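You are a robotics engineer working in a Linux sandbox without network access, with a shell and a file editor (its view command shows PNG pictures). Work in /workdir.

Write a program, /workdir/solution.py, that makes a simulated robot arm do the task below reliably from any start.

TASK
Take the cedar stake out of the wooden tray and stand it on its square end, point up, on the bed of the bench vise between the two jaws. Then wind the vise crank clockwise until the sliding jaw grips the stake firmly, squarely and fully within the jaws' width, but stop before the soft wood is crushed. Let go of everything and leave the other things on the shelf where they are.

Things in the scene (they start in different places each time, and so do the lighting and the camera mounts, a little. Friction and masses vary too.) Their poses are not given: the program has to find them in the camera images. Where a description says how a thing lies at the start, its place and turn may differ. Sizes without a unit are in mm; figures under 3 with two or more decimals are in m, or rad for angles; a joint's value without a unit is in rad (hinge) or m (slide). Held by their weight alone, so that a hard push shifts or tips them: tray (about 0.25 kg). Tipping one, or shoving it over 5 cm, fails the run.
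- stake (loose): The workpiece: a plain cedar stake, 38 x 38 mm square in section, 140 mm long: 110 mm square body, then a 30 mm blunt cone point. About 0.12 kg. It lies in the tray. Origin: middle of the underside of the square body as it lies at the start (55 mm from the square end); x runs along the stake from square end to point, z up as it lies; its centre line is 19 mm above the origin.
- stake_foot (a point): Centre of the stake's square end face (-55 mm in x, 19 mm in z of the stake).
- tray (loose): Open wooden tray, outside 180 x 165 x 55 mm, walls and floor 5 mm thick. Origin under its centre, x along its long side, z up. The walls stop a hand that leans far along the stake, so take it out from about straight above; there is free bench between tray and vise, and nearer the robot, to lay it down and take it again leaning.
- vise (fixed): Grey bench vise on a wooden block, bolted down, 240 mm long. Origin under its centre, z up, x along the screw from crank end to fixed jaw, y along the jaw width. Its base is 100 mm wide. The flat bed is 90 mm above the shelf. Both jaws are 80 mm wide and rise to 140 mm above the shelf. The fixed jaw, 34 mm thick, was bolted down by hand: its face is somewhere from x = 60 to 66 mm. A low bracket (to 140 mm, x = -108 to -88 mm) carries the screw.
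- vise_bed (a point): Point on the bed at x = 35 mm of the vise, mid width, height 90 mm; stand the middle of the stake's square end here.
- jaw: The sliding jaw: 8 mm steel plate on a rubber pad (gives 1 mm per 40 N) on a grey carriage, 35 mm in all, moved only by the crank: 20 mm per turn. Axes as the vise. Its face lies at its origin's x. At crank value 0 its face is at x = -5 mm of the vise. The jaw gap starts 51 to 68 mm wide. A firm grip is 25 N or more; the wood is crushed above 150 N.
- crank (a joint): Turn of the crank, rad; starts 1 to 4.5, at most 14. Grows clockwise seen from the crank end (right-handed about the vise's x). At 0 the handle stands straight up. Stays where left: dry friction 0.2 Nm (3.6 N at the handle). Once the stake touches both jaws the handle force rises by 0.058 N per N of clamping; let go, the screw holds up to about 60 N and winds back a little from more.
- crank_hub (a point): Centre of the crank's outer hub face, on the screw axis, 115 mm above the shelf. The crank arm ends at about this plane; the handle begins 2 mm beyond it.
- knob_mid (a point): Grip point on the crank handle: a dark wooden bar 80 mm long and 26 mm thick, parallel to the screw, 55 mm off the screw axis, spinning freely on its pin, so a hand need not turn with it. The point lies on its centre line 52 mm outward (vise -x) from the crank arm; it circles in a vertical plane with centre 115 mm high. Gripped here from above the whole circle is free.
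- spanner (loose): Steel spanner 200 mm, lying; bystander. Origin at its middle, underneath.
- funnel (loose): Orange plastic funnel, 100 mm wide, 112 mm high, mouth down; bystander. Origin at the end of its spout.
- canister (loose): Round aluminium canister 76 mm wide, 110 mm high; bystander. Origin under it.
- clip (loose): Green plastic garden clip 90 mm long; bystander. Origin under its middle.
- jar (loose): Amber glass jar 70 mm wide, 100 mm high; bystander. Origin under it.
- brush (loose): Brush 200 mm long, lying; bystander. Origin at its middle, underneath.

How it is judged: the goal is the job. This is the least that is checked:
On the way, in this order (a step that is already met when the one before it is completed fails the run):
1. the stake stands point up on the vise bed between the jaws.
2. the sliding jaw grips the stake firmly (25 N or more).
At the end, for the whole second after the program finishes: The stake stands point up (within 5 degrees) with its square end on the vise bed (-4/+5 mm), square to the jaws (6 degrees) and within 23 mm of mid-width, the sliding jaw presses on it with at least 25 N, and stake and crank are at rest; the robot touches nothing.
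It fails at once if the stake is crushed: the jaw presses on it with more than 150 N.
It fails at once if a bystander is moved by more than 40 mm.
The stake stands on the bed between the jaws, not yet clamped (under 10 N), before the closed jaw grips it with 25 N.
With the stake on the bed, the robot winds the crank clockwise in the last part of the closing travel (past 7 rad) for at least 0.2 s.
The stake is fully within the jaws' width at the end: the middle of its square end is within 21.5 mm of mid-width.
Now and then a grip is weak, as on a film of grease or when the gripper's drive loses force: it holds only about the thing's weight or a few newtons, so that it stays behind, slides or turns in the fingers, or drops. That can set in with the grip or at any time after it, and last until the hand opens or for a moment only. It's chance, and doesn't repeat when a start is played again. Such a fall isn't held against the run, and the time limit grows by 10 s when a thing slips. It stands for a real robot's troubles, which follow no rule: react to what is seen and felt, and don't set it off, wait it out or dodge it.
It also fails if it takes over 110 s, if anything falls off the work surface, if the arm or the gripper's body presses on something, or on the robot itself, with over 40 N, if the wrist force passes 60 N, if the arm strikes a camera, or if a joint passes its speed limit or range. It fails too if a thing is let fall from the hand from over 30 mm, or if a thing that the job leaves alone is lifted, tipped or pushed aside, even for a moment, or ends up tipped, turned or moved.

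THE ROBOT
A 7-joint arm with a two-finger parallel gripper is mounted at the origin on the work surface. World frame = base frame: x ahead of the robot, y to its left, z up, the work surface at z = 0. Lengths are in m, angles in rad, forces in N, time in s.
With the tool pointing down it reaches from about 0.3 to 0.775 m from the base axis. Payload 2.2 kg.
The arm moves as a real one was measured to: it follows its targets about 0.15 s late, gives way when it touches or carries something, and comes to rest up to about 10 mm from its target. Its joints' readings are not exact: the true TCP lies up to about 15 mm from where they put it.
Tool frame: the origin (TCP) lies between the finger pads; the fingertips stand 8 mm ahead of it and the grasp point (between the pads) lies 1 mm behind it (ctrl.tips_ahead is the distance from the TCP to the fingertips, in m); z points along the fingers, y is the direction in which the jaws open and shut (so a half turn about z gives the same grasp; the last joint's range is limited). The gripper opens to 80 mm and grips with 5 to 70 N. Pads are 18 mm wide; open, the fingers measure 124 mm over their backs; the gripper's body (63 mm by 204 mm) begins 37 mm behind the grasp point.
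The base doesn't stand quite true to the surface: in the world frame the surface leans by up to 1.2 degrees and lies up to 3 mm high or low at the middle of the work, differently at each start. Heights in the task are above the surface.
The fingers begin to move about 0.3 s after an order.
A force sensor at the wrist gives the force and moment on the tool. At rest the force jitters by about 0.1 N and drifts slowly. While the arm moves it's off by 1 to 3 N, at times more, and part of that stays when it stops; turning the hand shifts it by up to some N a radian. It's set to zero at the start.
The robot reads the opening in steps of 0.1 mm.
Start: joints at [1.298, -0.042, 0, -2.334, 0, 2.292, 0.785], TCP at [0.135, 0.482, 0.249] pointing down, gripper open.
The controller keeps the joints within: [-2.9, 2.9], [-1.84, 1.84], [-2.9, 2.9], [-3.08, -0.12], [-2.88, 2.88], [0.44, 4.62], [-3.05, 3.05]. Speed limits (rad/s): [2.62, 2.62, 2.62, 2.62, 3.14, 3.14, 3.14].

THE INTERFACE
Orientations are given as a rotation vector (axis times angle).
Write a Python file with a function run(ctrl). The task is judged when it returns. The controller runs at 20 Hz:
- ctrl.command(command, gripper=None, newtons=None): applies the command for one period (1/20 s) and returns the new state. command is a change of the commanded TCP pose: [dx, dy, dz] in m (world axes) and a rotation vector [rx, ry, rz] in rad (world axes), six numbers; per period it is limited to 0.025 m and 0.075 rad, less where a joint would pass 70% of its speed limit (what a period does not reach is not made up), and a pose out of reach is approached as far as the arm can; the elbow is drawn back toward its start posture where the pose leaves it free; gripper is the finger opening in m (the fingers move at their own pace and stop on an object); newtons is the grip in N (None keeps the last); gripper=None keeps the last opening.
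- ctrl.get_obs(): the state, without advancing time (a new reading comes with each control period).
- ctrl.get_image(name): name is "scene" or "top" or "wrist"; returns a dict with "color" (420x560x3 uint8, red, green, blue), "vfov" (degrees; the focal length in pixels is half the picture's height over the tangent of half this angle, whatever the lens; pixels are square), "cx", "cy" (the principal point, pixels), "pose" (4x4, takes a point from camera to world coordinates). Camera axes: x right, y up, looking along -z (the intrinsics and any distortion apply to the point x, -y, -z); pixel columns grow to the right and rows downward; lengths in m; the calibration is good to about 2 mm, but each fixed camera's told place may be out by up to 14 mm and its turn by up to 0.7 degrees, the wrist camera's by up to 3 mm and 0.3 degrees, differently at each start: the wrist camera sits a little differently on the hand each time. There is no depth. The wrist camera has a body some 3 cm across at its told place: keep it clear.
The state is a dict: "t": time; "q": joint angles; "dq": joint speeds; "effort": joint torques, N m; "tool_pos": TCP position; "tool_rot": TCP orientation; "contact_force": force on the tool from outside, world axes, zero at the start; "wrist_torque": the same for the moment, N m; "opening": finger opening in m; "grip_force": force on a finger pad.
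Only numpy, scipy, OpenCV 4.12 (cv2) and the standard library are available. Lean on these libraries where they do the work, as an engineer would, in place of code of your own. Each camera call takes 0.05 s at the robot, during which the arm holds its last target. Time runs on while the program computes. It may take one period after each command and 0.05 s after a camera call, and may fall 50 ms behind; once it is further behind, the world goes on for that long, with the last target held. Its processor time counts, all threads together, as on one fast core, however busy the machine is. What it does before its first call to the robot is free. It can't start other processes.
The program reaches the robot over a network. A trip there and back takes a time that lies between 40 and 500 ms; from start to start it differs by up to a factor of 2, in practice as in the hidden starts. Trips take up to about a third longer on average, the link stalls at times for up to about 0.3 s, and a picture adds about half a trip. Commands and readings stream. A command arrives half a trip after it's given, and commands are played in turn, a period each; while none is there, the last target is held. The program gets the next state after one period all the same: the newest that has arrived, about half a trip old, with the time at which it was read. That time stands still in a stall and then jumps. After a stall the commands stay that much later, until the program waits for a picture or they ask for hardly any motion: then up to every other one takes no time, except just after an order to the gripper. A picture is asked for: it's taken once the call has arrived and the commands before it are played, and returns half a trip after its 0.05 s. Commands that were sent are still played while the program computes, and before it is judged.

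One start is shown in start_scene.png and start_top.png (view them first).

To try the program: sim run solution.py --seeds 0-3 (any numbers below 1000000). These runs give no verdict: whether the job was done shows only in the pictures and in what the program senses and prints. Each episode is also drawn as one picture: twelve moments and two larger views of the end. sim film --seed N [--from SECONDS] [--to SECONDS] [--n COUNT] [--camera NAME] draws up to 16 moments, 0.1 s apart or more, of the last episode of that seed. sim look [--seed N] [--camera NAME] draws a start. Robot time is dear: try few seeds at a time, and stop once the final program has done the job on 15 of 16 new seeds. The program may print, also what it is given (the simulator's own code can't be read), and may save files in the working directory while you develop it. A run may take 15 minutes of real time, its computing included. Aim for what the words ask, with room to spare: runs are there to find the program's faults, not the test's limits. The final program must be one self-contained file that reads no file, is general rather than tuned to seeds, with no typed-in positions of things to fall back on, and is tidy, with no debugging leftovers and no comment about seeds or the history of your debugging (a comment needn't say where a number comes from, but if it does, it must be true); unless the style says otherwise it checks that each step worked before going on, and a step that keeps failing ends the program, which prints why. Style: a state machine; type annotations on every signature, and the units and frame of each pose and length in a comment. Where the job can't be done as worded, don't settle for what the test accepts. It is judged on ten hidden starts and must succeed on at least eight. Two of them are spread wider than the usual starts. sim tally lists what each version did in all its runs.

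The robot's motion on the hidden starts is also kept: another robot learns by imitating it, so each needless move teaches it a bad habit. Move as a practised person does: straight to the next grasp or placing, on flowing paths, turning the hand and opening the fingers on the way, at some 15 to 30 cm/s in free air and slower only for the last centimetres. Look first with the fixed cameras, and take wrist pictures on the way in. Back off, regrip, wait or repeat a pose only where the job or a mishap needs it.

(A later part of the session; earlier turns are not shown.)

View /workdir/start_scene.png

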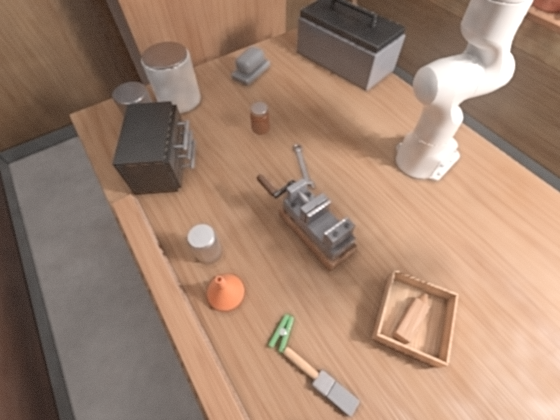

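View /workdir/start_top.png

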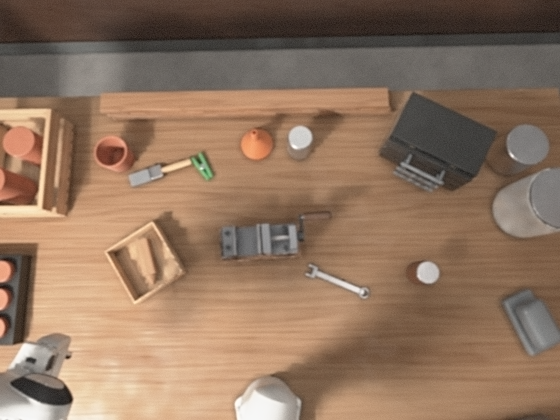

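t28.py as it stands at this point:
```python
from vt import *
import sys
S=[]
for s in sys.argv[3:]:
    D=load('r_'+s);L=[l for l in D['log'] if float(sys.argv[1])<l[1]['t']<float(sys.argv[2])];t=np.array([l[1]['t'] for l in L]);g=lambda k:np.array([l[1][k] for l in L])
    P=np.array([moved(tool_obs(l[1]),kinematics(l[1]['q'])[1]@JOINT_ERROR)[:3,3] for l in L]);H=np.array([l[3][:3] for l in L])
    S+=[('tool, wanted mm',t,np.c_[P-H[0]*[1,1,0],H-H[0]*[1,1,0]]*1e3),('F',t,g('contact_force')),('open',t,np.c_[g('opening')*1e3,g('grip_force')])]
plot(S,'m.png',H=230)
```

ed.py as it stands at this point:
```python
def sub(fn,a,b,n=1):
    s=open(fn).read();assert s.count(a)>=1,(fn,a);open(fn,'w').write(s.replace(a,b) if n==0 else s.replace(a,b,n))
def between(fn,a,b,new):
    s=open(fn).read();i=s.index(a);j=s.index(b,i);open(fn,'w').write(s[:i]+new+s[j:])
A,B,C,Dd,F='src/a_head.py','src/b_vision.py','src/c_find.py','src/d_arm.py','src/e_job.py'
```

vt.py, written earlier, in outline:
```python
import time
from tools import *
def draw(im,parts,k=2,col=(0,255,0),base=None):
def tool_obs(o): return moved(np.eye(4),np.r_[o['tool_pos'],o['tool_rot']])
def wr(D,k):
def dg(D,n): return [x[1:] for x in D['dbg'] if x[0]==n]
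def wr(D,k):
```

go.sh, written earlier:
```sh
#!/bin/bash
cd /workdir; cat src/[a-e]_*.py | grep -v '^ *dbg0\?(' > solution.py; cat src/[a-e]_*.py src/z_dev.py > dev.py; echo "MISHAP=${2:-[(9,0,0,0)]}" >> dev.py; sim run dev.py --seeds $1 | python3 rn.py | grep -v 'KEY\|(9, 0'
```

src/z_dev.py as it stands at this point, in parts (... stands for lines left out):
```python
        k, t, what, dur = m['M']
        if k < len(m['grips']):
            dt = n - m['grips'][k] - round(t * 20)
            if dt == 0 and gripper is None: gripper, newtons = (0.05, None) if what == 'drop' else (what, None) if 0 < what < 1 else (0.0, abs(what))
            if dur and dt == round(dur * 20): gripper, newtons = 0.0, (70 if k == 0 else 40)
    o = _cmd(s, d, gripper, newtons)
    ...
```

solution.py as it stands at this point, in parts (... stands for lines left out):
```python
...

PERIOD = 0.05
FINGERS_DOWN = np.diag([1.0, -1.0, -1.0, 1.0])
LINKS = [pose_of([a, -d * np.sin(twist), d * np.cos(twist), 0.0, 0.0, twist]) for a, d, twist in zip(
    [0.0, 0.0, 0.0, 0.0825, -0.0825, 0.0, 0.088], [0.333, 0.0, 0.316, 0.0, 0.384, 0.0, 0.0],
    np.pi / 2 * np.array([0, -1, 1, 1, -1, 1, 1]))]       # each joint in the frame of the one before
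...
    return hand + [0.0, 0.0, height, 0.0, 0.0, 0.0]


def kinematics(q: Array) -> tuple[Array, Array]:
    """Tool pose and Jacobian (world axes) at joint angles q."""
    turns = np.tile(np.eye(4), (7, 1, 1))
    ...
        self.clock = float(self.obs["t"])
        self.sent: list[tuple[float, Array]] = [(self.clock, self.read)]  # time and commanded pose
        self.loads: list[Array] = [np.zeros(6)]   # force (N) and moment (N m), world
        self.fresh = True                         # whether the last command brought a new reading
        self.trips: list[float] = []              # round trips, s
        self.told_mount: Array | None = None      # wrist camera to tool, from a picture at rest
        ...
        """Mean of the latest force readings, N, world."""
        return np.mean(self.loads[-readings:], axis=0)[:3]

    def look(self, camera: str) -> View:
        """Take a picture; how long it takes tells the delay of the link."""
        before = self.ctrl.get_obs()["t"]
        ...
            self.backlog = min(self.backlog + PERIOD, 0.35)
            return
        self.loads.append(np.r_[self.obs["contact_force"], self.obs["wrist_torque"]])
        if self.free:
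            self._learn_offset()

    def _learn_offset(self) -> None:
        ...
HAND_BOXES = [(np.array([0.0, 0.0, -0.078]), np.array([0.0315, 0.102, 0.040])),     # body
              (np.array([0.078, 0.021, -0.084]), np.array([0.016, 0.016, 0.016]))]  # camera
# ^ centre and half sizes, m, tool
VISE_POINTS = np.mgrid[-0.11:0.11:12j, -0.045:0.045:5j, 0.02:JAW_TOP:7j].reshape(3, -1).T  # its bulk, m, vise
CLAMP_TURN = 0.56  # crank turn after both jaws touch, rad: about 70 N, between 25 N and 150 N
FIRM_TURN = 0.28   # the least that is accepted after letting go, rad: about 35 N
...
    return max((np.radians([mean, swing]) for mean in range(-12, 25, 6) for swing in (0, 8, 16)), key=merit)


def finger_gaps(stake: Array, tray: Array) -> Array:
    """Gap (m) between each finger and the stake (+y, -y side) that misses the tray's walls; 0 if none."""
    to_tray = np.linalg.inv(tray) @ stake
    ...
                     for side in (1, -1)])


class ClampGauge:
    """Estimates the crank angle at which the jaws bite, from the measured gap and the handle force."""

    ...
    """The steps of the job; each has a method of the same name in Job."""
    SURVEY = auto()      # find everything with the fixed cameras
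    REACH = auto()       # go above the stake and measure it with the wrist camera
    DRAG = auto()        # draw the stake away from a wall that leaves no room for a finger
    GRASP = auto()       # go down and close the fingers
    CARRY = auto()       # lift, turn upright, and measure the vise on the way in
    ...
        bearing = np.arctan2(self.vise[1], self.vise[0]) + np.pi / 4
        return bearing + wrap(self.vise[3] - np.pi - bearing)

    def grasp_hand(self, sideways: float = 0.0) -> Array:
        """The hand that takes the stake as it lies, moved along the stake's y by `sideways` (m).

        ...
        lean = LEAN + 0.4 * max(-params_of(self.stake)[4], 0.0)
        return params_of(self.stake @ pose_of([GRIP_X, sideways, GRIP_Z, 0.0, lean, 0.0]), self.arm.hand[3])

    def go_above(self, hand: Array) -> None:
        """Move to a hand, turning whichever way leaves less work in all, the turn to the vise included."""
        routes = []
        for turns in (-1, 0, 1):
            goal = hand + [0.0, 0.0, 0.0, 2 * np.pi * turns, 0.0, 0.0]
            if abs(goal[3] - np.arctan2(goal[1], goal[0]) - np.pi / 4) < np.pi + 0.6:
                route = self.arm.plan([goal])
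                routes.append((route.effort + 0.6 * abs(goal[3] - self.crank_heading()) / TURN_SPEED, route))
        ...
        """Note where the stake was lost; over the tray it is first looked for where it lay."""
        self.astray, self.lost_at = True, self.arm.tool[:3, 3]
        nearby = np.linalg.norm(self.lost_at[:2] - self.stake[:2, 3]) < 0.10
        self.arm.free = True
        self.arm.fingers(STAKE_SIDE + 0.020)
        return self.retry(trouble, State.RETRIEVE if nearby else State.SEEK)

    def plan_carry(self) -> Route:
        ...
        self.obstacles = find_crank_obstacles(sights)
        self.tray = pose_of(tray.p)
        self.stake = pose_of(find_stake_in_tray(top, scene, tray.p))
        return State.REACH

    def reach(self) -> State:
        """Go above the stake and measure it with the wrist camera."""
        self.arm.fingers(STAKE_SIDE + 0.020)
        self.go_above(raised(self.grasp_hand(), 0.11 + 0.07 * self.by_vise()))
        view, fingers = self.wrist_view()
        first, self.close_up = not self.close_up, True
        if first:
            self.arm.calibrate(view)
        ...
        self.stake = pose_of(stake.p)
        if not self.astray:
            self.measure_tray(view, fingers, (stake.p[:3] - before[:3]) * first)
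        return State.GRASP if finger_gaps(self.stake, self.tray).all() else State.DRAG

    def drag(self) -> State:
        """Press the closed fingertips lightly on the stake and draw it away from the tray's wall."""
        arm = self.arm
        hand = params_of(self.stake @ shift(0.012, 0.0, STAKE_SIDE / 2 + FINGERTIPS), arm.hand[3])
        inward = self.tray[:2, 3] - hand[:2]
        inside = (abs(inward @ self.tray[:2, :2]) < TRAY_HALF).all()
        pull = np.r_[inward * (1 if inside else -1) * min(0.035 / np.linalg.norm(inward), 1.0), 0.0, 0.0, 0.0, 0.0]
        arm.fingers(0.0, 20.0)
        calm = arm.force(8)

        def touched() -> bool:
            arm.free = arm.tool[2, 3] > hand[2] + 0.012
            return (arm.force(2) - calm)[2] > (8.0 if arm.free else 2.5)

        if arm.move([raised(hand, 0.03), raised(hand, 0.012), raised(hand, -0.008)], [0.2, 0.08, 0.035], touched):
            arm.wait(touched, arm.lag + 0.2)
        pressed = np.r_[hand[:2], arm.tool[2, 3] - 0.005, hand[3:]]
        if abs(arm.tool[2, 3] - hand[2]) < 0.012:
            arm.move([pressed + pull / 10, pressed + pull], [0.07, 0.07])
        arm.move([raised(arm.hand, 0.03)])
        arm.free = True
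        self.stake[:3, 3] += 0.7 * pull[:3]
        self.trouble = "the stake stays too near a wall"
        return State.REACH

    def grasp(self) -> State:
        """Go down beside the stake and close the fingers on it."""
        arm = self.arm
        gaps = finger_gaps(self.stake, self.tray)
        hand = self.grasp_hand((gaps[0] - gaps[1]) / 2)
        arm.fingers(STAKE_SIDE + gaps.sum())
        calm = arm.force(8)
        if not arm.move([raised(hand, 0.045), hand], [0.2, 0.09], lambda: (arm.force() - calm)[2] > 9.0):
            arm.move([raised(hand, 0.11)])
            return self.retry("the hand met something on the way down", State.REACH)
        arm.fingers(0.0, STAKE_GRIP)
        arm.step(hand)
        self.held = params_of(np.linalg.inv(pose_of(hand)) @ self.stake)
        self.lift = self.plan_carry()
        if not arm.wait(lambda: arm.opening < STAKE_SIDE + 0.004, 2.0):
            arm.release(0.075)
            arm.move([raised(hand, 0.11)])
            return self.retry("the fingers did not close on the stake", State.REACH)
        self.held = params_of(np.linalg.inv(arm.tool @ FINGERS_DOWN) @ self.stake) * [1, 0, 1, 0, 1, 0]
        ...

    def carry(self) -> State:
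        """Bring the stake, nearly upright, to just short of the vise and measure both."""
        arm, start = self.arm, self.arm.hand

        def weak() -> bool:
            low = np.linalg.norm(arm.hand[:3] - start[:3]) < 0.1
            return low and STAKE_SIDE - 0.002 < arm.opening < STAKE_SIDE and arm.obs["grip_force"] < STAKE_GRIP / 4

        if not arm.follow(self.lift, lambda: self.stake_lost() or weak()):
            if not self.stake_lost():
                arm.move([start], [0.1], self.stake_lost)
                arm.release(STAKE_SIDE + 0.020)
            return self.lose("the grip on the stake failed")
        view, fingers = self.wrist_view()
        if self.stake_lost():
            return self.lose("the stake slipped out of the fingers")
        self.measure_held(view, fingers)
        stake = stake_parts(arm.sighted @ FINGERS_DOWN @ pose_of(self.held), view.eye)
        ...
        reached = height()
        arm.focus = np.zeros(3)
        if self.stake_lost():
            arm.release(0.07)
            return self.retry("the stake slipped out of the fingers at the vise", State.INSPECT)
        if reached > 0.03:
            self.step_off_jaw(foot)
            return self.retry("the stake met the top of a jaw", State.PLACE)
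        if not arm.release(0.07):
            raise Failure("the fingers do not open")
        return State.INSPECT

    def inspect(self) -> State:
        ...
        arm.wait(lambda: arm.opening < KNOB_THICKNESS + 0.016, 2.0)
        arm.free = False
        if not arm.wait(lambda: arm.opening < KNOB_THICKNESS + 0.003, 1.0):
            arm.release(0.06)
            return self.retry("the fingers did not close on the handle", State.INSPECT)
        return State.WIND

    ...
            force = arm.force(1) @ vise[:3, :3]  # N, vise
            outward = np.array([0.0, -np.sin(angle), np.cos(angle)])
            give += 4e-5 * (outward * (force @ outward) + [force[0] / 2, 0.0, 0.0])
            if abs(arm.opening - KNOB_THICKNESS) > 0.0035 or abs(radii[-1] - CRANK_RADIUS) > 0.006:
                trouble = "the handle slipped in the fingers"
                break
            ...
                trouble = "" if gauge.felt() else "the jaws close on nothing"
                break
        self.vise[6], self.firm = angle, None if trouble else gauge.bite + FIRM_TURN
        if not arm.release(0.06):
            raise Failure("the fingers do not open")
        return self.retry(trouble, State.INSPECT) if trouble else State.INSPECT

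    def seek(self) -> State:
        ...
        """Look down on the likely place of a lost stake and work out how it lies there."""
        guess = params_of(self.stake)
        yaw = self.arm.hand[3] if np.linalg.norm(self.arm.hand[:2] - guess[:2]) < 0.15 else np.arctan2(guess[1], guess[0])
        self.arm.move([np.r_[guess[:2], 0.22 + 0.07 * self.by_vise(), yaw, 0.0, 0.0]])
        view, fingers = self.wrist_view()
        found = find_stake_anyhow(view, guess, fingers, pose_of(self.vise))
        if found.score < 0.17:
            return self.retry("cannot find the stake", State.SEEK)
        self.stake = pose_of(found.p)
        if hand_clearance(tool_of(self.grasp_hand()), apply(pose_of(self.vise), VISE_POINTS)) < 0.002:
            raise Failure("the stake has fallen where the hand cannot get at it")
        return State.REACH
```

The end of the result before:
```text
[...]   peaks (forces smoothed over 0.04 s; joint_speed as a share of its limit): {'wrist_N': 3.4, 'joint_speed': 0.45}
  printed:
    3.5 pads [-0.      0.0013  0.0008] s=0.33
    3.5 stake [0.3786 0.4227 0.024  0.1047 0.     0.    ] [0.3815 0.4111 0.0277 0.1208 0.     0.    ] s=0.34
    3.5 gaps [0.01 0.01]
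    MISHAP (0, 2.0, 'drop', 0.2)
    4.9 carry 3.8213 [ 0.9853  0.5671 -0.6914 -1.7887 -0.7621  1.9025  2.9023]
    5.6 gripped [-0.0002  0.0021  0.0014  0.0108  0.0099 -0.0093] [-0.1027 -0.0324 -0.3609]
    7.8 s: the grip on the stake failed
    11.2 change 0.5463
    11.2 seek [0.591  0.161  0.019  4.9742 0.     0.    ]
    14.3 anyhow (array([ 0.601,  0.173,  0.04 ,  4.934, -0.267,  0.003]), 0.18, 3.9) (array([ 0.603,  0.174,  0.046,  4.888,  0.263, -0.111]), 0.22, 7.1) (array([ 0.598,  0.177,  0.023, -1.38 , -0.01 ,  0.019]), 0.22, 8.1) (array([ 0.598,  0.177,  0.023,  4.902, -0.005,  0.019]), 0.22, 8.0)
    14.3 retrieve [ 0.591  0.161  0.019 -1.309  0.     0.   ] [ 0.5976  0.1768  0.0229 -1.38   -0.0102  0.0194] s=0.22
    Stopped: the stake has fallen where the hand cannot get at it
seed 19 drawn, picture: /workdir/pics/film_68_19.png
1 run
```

```bash
cd /workdir && python3 t28.py 15 21.5 13; sim film --seed 13 --from 16 --to 18.4 --n 12 --camera wrist
```

View /workdir/m.png

View /workdir/pics/part_3_13.png

```text
picture: /workdir/pics/part_3_13.png
```

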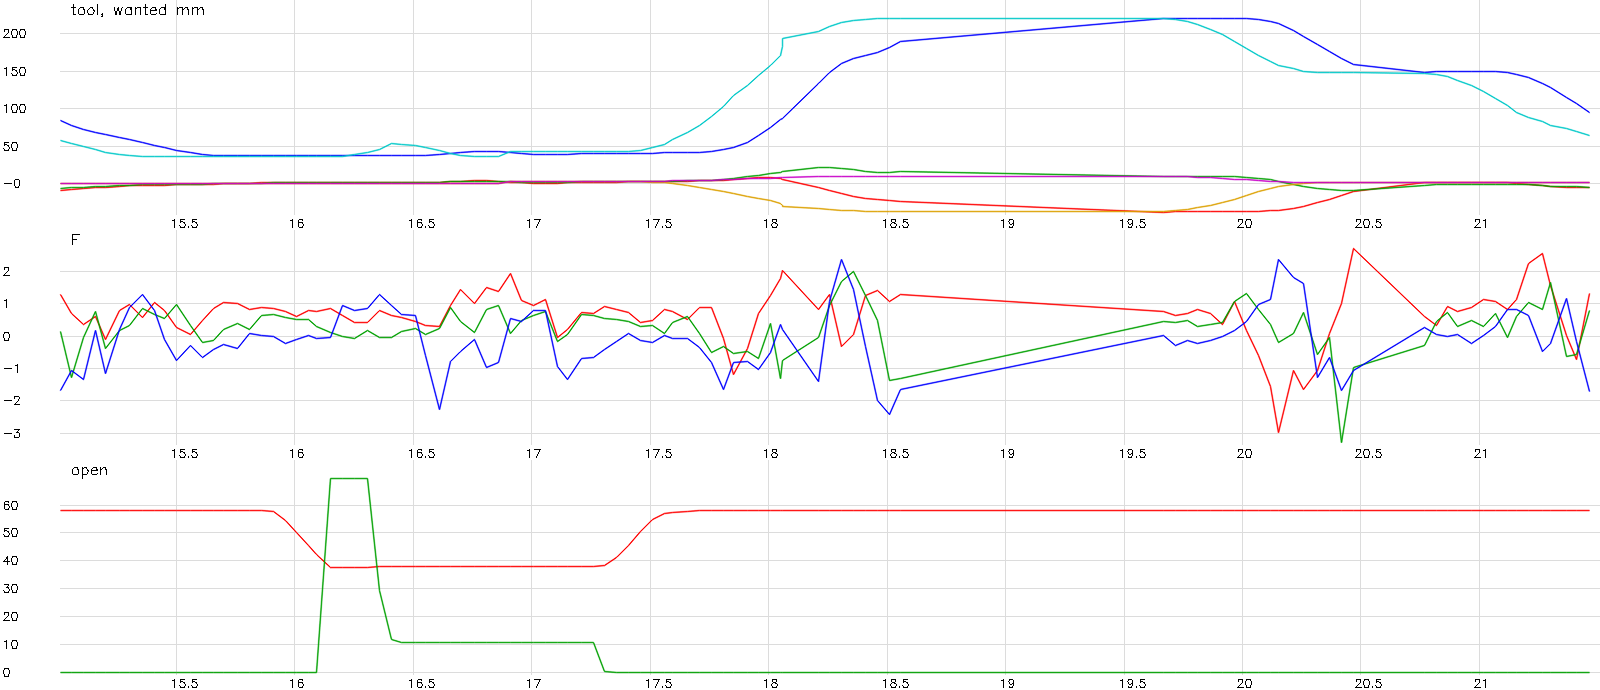

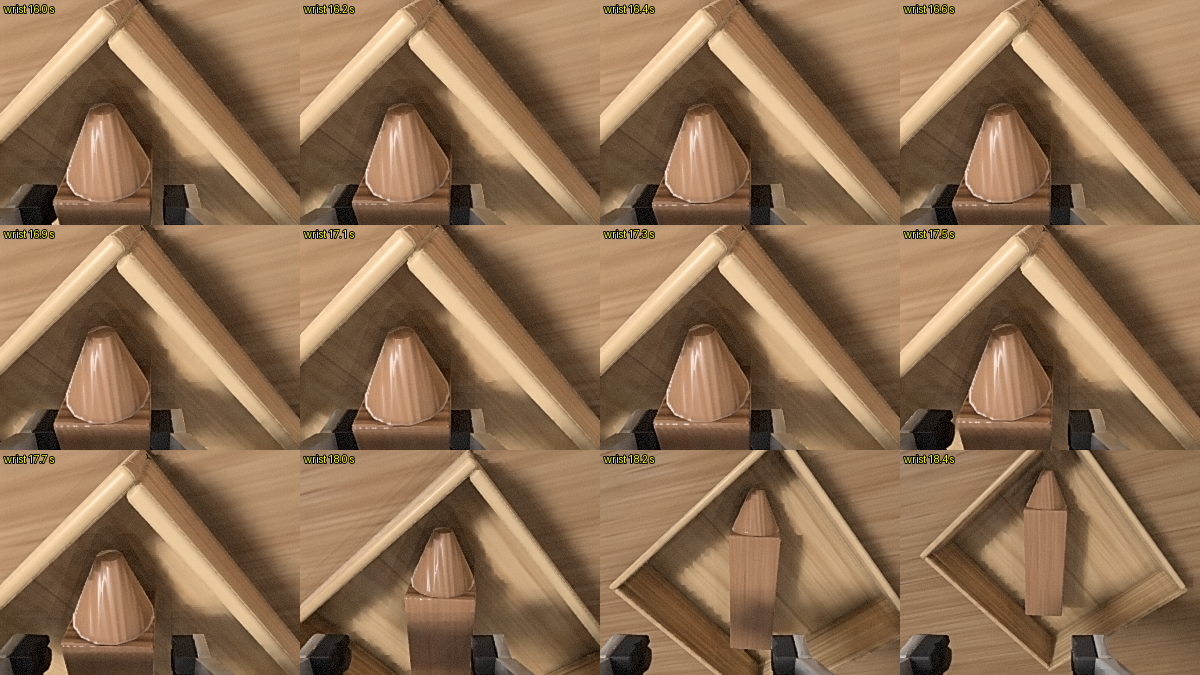

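```bash
cd /workdir && python3 - <<'E'
from ed import *
between(F,'def finger_gaps','def finger_gaps','''def stake_hand(stake: Array, near_yaw: float, sideways: float = 0.0) -> Array:
    """The hand that takes a stake at this pose, moved along the stake's y by `sideways` (m).

    If the point is raised, the hand follows only part of that tilt and so stays above things.
    """
    lean = LEAN + 0.4 * max(-params_of(stake)[4], 0.0)
    return params_of(stake @ pose_of([GRIP_X, sideways, GRIP_Z, 0.0, lean, 0.0]), near_yaw)


''')
between(F,'class ClampGauge','class ClampGauge','''def grasp_room(stake: Array, tray: Array, vise: Array) -> float:
    """The least room (m) for fingers and hand at the grasp of a stake; all three are poses."""
    return min(*finger_gaps(stake, tray), hand_clearance(tool_of(stake_hand(stake, 0.0)), apply(vise, VISE_POINTS)))


def choose_pull(stake: Array, tray: Array, vise: Array) -> Array | None:
    """The shortest level slide (m, world) that passes tray and vise and gives room for the grasp."""
    outline = apply(stake, [[x, y, 0.0] for x in np.linspace(-0.055, 0.055, 12) for y in (-0.019, 0.019)]
                    + [[STAKE_TIP, 0.0, 0.0]])

    def floor_room(pull: Array) -> float:
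        to_vise = (abs((outline + pull - vise[:3, 3]) @ vise[:3, :2]) - VISE_HALF).max(axis=1)
        to_tray = (abs((outline + pull - tray[:3, 3]) @ tray[:3, :2]) - TRAY_HALF).max(axis=1)
        return min(to_vise.min(), abs(to_tray + TRAY_WALL / 2).min() - TRAY_WALL / 2)

    least = min(floor_room(np.zeros(3)), 0.004) - 0.0015
    ways = [np.array([np.cos(a), np.sin(a), 0.0]) for a in np.radians(np.arange(0, 360, 15))]
    for length in (0.03, 0.05, 0.08, 0.11, 0.15):
        pulls = [length * way for way in ways if grasp_room(shift(*length * way) @ stake, tray, vise) > 0.0075
                 and all(floor_room(part * way) > least for part in np.arange(length, 0.0, -0.004))]
        if pulls:  # the bench is freest toward the robot
            return max(pulls, key=lambda pull: floor_room(pull) - 0.2 * pull @ stake[:3, 3])
    return None


''')
sub(F,"VISE_POINTS = np.mgrid[-0.11:0.11:12j, -0.045:0.045:5j, 0.02:JAW_TOP:7j].reshape(3, -1).T  # its bulk, m, vise",
"""VISE_HALF = np.array([0.120, 0.050])  # of its base, m
VISE_POINTS = np.concatenate([np.mgrid[-0.11:0.11:12j, -0.04:0.04:5j, 0.03:BED_Z:4j].reshape(3, -1).T,  # its bulk,
                              np.mgrid[-0.1:0.1:11j, -0.04:0.04:5j, 0.115:JAW_TOP:2j].reshape(3, -1).T])  # m, vise""")
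between(F,'    def grasp_hand','    def go_above','')
sub(F,"self.go_above(raised(self.grasp_hand(), ","self.go_above(raised(stake_hand(self.stake, self.arm.hand[3]), ")
sub(F,"self.grasp_hand((gaps[0] - gaps[1]) / 2)","stake_hand(self.stake, arm.hand[3], (gaps[0] - gaps[1]) / 2)")
between(F,"        if hand_clearance(tool_of(self.grasp_hand())","        return State.REACH","")
sub(F,"State.GRASP if finger_gaps(self.stake, self.tray).all() else State.DRAG","State.GRASP if grasp_room(self.stake, self.tray, pose_of(self.vise)) > 0.002 else State.DRAG")
between(F,'    def drag(self)',"        arm.fingers(0.0, 20.0)",'''    def drag(self) -> State:
        """Press the closed fingertips lightly on the stake and draw it to where there is room."""
        arm, vise = self.arm, pose_of(self.vise)
        pull = choose_pull(self.stake, self.tray, vise)
        top = apply(self.stake, [0.012, 0.0, STAKE_SIDE / 2 + FINGERTIPS])
        hands = [np.r_[top, arm.hand[3] + turn, pitch, 0.0] for pitch in (0.0, 0.35)
                 for turn in np.radians([0, -45, 45, -90, 90, -135, 135, -180, 180])]
        hands = [hand for hand in hands if abs(twist(hand)) < 2.8
                 and hand_clearance(tool_of(hand), apply(vise, VISE_POINTS)) > 0.008]
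        if pull is None or not hands:
            raise Failure("the stake lies where the hand cannot get at it")
        hand, pull = hands[0], np.r_[pull, 0.0, 0.0, 0.0]
        dbg('drag', hand, pull)
''')
sub(F,'''        if arm.move([raised(hand, 0.03), raised(hand, 0.012), raised(hand, -0.008)], [0.2, 0.08, 0.035], touched):
''','''        over = [0.12] * self.by_vise()
        if arm.move([raised(hand, h) for h in (*over, 0.03, 0.012, -0.008)],
                    [FREE_SPEED] * len(over) + [0.2, 0.08, 0.035], touched):
''')
sub(F,"arm.move([raised(arm.hand, 0.03)])\n        arm.free = True\n        self.stake[:3, 3] += 0.7 * pull[:3]","arm.move([raised(arm.hand, max(over, default=0.03))])\n        arm.free = True\n        self.stake[:3, 3] += 0.85 * pull[:3]")
sub(F,'''        self.trouble = "the stake stays too near a wall"
        return State.REACH''','''        self.trouble = "there is still no room to grasp the stake"
        return State.RETRIEVE if self.astray else State.REACH''')
sub(F,"if abs(goal[3] - np.arctan2(goal[1], goal[0]) - np.pi / 4) < np.pi + 0.6:","if abs(twist(goal)) < np.pi + 0.6:")
sub(Dd,'def kinematics','''def twist(hand: Array) -> float:
    """About how far the last joint is from the middle of its range at this hand, rad."""
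    return hand[3] - np.arctan2(hand[1], hand[0]) - np.pi / 4


def kinematics''')
sub(Dd,'''for a, d, twist in zip(''','''for a, d, tilt in zip(''')
sub(Dd,"-d * np.sin(twist), d * np.cos(twist), 0.0, 0.0, twist]","-d * np.sin(tilt), d * np.cos(tilt), 0.0, 0.0, tilt]")
sub(F,"draw the stake away from a wall that leaves no room for a finger","draw the stake away from a wall that leaves no room for the grasp")
# weak grips
sub(Dd,'''        self.fresh = True  ''','''        self.grips: list[float] = [0.0]           # finger force while on a thing, else infinite, N
        self.fresh = True  ''')
sub(Dd,'''        if self.free:
            self._learn''','''        self.grips.append(self.obs["grip_force"] if self.opening < STAKE_SIDE + 0.001 else np.inf)
        if self.free:
            self._learn''')
sub(Dd,'''    def look(self''','''    def weak(self) -> bool:
        """Whether the closed fingers have been gripping feebly over the last few readings."""
        return max(self.grips[-3:]) < 16.0

    def look(self''')
between(F,'        arm, start = self.arm, self.arm.hand\n','        view, fingers = self.wrist_view()\n        if self.stake_lost','''        arm, start = self.arm, self.arm.hand

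        def failing() -> bool:
            return self.stake_lost() or (arm.weak() and np.linalg.norm(arm.hand[:3] - start[:3]) < 0.1)

        if not arm.follow(self.lift, failing):
            barely_lifted = arm.hand[2] - start[2] < 0.035
            if self.stake_lost() or not arm.move([start], [0.1], self.stake_lost):
                return self.lose("the stake slipped out of the fingers")
            self.let_go(STAKE_SIDE + finger_gaps(self.stake, self.tray).sum())
            if barely_lifted:
                return self.retry("the grip on the stake is weak", State.GRASP)
            return self.lose("the grip on the stake went weak")
''')
sub(F,'''        if not arm.move([raised(hand, 0.045), hand], [0.2, 0.09], lambda: (arm.force() - calm)[2] > 9.0):
            arm.move([raised(hand, 0.11)])
''','''        above = arm.hand[2] > hand[2] + 0.05
        if above and not arm.move([raised(hand, 0.045), hand], [0.2, 0.09], lambda: (arm.force() - calm)[2] > 9.0):
            arm.move([raised(hand, 0.11)])
''')
sub(F,'''            arm.release(0.075)
''','''            self.let_go(STAKE_SIDE + gaps.sum())
''')
sub(F,'''        if not arm.release(0.07):
            raise Failure("the fingers do not open")
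''','''        self.let_go(0.07)
''')
sub(F,'''        if not arm.release(0.06):
            raise Failure("the fingers do not open")
''','''        self.let_go(0.06)
''')
sub(F,"            arm.release(0.07)\n","            self.let_go(0.07)\n")
sub(F,"            arm.release(0.06)\n","            self.let_go(0.06)\n")
sub(F,'''    def lose(''','''    def let_go(self, opening: float) -> None:
        """Open the fingers to this width (m), and make sure that they do."""
        if not self.arm.release(opening):
            raise Failure("the fingers do not open")

    def lose(''')
sub(F,"if abs(arm.opening - KNOB_THICKNESS) > 0.0035 or","if arm.weak() or abs(arm.opening - KNOB_THICKNESS) > 0.0035 or")
sub(F,'''        self.arm.free = True
        self.arm.fingers(STAKE_SIDE + 0.020)
        return self.retry(trouble''','''        self.arm.fingers(STAKE_SIDE + 0.020)
        return self.retry(trouble''')
sub(F,'''        self.arm.move([np.r_[guess[:2], 0.22 + 0.07 * self.by_vise(), yaw, 0.0, 0.0]])
''','''        hand = np.r_[guess[:2], 0.22 + 0.07 * self.by_vise(), yaw, 0.0, 0.0]
        self.arm.move([raised(self.arm.hand, 0.05)] * int(self.arm.hand[2] < 0.1) + [hand])
''')
E
sed -i 's/^            if dt == 0 and gripper is None/            if dt == 0 and gripper is None/' src/z_dev.py
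python3 - <<'E'
import os;os.chdir('/workdir')
from vt import *
for s,S in ((19,None),(14,[.428,.149,.019,3.174,0,0]),(11,None),(15,None),(13,[.4885,.345,.0268,-.2289,0,0])):
    D=load(f'r_{s}');top=View(D['im'][1][2]);T=find_tray(top).p;V=find_vise(top).p;a,(b,_)=dg(D,'stake')[0];T[:3]+=(b-a)[:3]
    S=pose_of(S or (dg(D,'retrieve')[0][1][0] if s==19 else b));t=time.time()
    print(s,grasp_room(S,pose_of(T),pose_of(V)),choose_pull(S,pose_of(T),pose_of(V)),round(time.time()-t,2))
E
./go.sh 19 "[(0,2.0,'drop',.2)]";./go.sh 20 "[(1,2.0,3,0)]"; ./go.sh 21 "[(0,0.7,5,0)]"
```

```text
19 -0.006289923748202322 [0.0212 0.0212 0.    ] 0.01
14 0.01 [-0.03  0.    0.  ] 0.01
11 0.0 [0.   0.03 0.  ] 0.01
15 0.0 [-0.0078 -0.029   0.    ] 0.01
13 0.0 [-0.029  -0.0078  0.    ] 0.01
seed 19: ran (45.48 s, 2.22 s of it while the program computed)
  peaks (forces smoothed over 0.04 s; joint_speed as a share of its limit): {'wrist_N': 14.72, 'joint_speed': 0.45}
  printed:
    3.5 pads [-0.      0.0013  0.0008] s=0.33
    3.5 stake [0.3786 0.4227 0.024  0.1047 0.     0.    ] [0.3815 0.4111 0.0277 0.1208 0.     0.    ] s=0.34
    3.5 gaps [0.01 0.01]
    MISHAP (0, 2.0, 'drop', 0.2)
    4.9 carry 3.8213 [ 0.9853  0.5671 -0.6914 -1.7887 -0.7621  1.9025  2.9023]
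    5.6 gripped [-0.0002  0.0021  0.0014  0.0108  0.0099 -0.0093] [-0.1027 -0.0324 -0.3609]
    7.8 s: the stake slipped out of the fingers
    11.2 change 0.5463
    11.2 seek [0.591  0.161  0.019  4.9742 0.     0.    ]
    14.3 anyhow (array([ 0.601,  0.174,  0.04 ,  4.929, -0.252,  0.001]), 0.19, 4.2) (array([ 0.604,  0.174,  0.049,  4.885,  0.297, -0.111]), 0.22, 7.6) (array([ 0.598,  0.177,  0.023, -1.382, -0.002,  0.02 ]), 0.22, 7.8) (array([0.598, 0.177, 0.023, 4.901, 0.002, 0.02 ]), 0.22, 7.9)
    14.3 retrieve [ 0.591  0.161  0.019 -1.309  0.     0.   ] [0.5977 0.1767 0.0232 4.9007 0.0019 0.0202] s=0.22
    17.1 stake [ 0.5977  0.1767  0.0232 -1.3825  0.0019  0.0202] [ 0.5965  0.1774  0.0224 -1.379  -0.0032  0.0037] s=0.29
    17.1 drag [ 0.5987  0.1657  0.0494 -1.3825  0.      0.    ] [0.0212 0.0212 0.     0.     0.     0.    ]
    19.1 press 0.0027 [-0.4954  0.1958  2.5657]
    21.8 anyhow (array([ 0.622,  0.162,  0.023,  4.919, -0.019,  0.007]), 0.2, 4.7) (array([ 0.616,  0.191,  0.024,  8.052,  0.022, -0.004]), 0.26, 7.8) (array([ 0.616,  0.191,  0.025, -1.372, -0.027,  0.006]), 0.3, 13.7) (array([ 0.616,  0.191,  0.024,  4.912, -0.028,  0.007]), 0.3, 13.7)
    21.8 retrieve [ 0.6145  0.1954  0.0224 -1.379  -0.0032  0.0037] [ 0.6157  0.191   0.0245 -1.372  -0.0275  0.0057] s=0.30
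    23.7 stake [ 0.6157  0.191   0.0245 -1.372  -0.0275  0.0057] [ 0.6175  0.1933  0.0171 -1.3749 -0.0304  0.051 ] s=0.28
    23.7 gaps [0.01 0.01]
    25.0 carry 3.1159 [ 0.6897  0.5266 -0.3555 -1.6942 -0.7906  1.6831  3.0027]
    25.8 gripped [ 0.0012  0.0007  0.0022  0.0064 -0.0043 -0.0019] [-0.5613 -0.5263  1.1879]
    28.0 q [ 0.6854  0.5115 -0.3591 -1.711  -0.7837  1.7274  2.9914] 0.0378 69.0466
    28.0 held [-0.0354 -0.     -0.0168  0.     -0.1571 -0.    ] [-0.0358  0.0001 -0.0119 -0.0003 -0.1578 -0.0004] s=3.04 [-0.0353  0.0005 -0.014  -0.0003 -0.1888 -0.0003] s=3.74
    28.0 vise [ 0.5376 -0.0403  0.      1.4008  0.      0.      2.4     0.063 ] [ 0.5327 -0.0578  0.0029  1.391   0.0057 -0.0245  2.4649  0.0629] s=0.34
    30.9 placed 0.0349 0.0002 [-0.3025  0.418   3.0725] [-0.0008 -0.0006  0.0002 -0.0087 -0.0028 -0.0012] [ 1.1775 -0.2198 -0.109 ]
    33.7 inspect [ 0.531  -0.0546  0.0006  1.3868 -0.0071 -0.0208  2.4609  0.0629] s=0.28 [ 0.0379  0.0004 -0.0271] s=0.41 1.0 None
    36.4 knob [0. 0.] [-0.0766 -0.2826 -0.4643]
    41.6 felt 3.2283 0.4915
    41.6 wound 9.9596 10.2219 9.3828 9.4681 [0.0018 0.0046 0.0057] [-0.0019  0.1155]
    44.0 inspect [ 0.5304 -0.0543 -0.      1.3849 -0.0166 -0.0151  9.9748  0.0629] s=0.34 [ 0.0462  0.0006 -0.0072] s=0.75 1.0 9.7481
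    Done: the stake stands clamped in the vise.
seed 19 drawn, picture: /workdir/pics/film_69_19.png
1 run
seed 20: ran (32.63 s, 0.83 s of it while the program computed)
  peaks (forces smoothed over 0.04 s; joint_speed as a share of its limit): {'wrist_N': 14.19, 'joint_speed': 0.58}
  printed:
    3.6 pads [-0.0002 -0.0008  0.0006] s=0.36
    3.6 stake [0.5268 0.259  0.024  2.4086 0.     0.    ] [0.5323 0.2664 0.0194 2.4051 0.     0.    ] s=0.36
    3.6 gaps [0.01 0.01]
    MISHAP (1, 2.0, 3, 0)
    5.0 carry 6.4909 [ 1.2336  0.617  -0.9642 -1.8762 -0.53    1.8814  2.8728]
    5.7 gripped [ 0.0026  0.0012 -0.0001 -0.0016 -0.003   0.0015] [-0.6771 -0.3415  0.1397]
    10.1 q [ 1.0173  0.495  -0.7072 -1.8484 -0.656   1.8132  2.9614] 0.0376 69.725
    10.1 held [-0.0352  0.     -0.014  -0.     -0.1429  0.    ] [-0.035  -0.0005 -0.0092 -0.0006 -0.1448 -0.0002] s=11.24 [-0.0346 -0.0004 -0.0108 -0.0009 -0.1722 -0.0002] s=11.40
    10.1 vise [ 0.5074 -0.0426  0.      1.4259  0.      0.      1.08    0.063 ] [ 0.5126 -0.0342  0.0032  1.4088  0.0137 -0.0196  1.1533  0.0611] s=0.39
    12.9 placed 0.0331 0.0006 [-0.7415  1.2951  4.3461] [-0.0002  0.0015  0.0005 -0.0206 -0.0071 -0.0018] [ 0.6525  0.1124 -0.2052]
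    15.6 inspect [ 0.5129 -0.0342  0.0024  1.4082  0.0064 -0.0268  1.1542  0.0611] s=0.35 [ 0.0383 -0.0041  0.0491] s=0.44 0.9989 None
    18.0 knob [0. 0.] [-0.0213 -0.3015  0.4123]
    19.5 wound 3.3474 4.3322 8.8378 8.8378 [0.0002 0.0005 0.0021] [-0.0007  0.1116]
    20.0 s: the handle slipped in the fingers
    21.8 inspect [ 0.5118 -0.0333  0.002   1.4096  0.0018 -0.0182  3.4959  0.0611] s=0.34 [ 0.0368 -0.0038 -0.0136] s=0.52 0.9988 None
    24.6 knob [0. 0.] [-0.1659 -0.2641  1.3923]
    28.7 felt 4.0552 0.4967
    28.7 wound 9.3649 9.7318 8.8378 8.8681 [-0.0006  0.0048  0.0075] [-0.0008  0.1172]
    31.2 inspect [ 0.5118 -0.0327  0.001   1.4097 -0.002  -0.0164  9.3498  0.0611] s=0.34 [ 0.0445 -0.0047 -0.0118] s=0.71 0.9995 9.1481
    Done: the stake stands clamped in the vise.
seed 20 drawn, picture: /workdir/pics/film_70_20.png
1 run
seed 21: ran (28.42 s, 0.74 s of it while the program computed)
  peaks (forces smoothed over 0.04 s; joint_speed as a share of its limit): {'wrist_N': 12.02, 'joint_speed': 0.52}
  printed:
    3.8 pads [-0.0016 -0.0002  0.0008] s=0.32
    3.8 stake [0.5292 0.4337 0.024  0.3142 0.     0.    ] [0.5206 0.4191 0.0244 0.2936 0.     0.    ] s=0.39
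    3.8 gaps [0.01 0.01]
    MISHAP (0, 0.7, 5, 0)
    5.2 carry 4.5468 [ 1.3634  0.2959 -0.8629 -2.1444 -0.8321  1.8811  3.05  ]
    5.9 gripped [ 0.0007  0.0006 -0.0003  0.0004 -0.0005  0.0002] [ 0.1615 -0.2524 -0.058 ]
    7.3 s: the grip on the stake is weak
    7.3 gaps [0.01 0.01]
    7.4 carry 4.5607 [ 1.1402  0.4261 -0.706  -1.9471 -0.7047  1.7703  3.0277]
    8.2 gripped [-0.0029 -0.0018  0.0014 -0.0105  0.0152 -0.0004] [-0.208   0.0897  0.2098]
    11.5 q [ 1.2029  0.4377 -0.7894 -1.9412 -0.6524  1.7817  3.0192] 0.0376 69.6547
    11.5 held [-0.0327  0.     -0.0156  0.     -0.1573  0.    ] [-0.023  -0.001  -0.0133 -0.0007 -0.1559  0.0003] s=6.88 [-0.0229 -0.001  -0.0136 -0.0006 -0.1616  0.0003] s=7.11
    11.5 vise [ 0.4673 -0.006   0.      1.6525  0.      0.      3.48    0.063 ] [ 0.4526 -0.0215  0.0029  1.6537  0.0183  0.0087  3.5295  0.061 ] s=0.32
    14.5 placed 0.0336 0.0025 [ 0.4103 -0.1346  2.5241] [-0.0011 -0.0012  0.0023 -0.0116 -0.005   0.0037] [ 1.0416  0.1392 -0.1362]
    17.6 inspect [ 0.4513 -0.0186  0.0031  1.6542  0.0108  0.0098  3.504   0.061 ] s=0.32 [ 0.031  -0.0029  0.0672] s=0.37 1.0 None
    20.4 knob [0. 0.] [-0.3979  0.1841  1.5926]
    24.4 felt 4.1919 0.4881
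    24.4 wound 9.1762 9.5107 8.7921 8.6881 [0.002  0.0027 0.004 ] [-0.002   0.1134]
    27.0 inspect [ 0.4503 -0.0197  0.003   1.6507  0.0098  0.0202  9.1488  0.061 ] s=0.34 [ 0.043  -0.0029 -0.0163] s=0.64 1.0 8.9681
    Done: the stake stands clamped in the vise.
seed 21 drawn, picture: /workdir/pics/film_71_21.png
1 run
```

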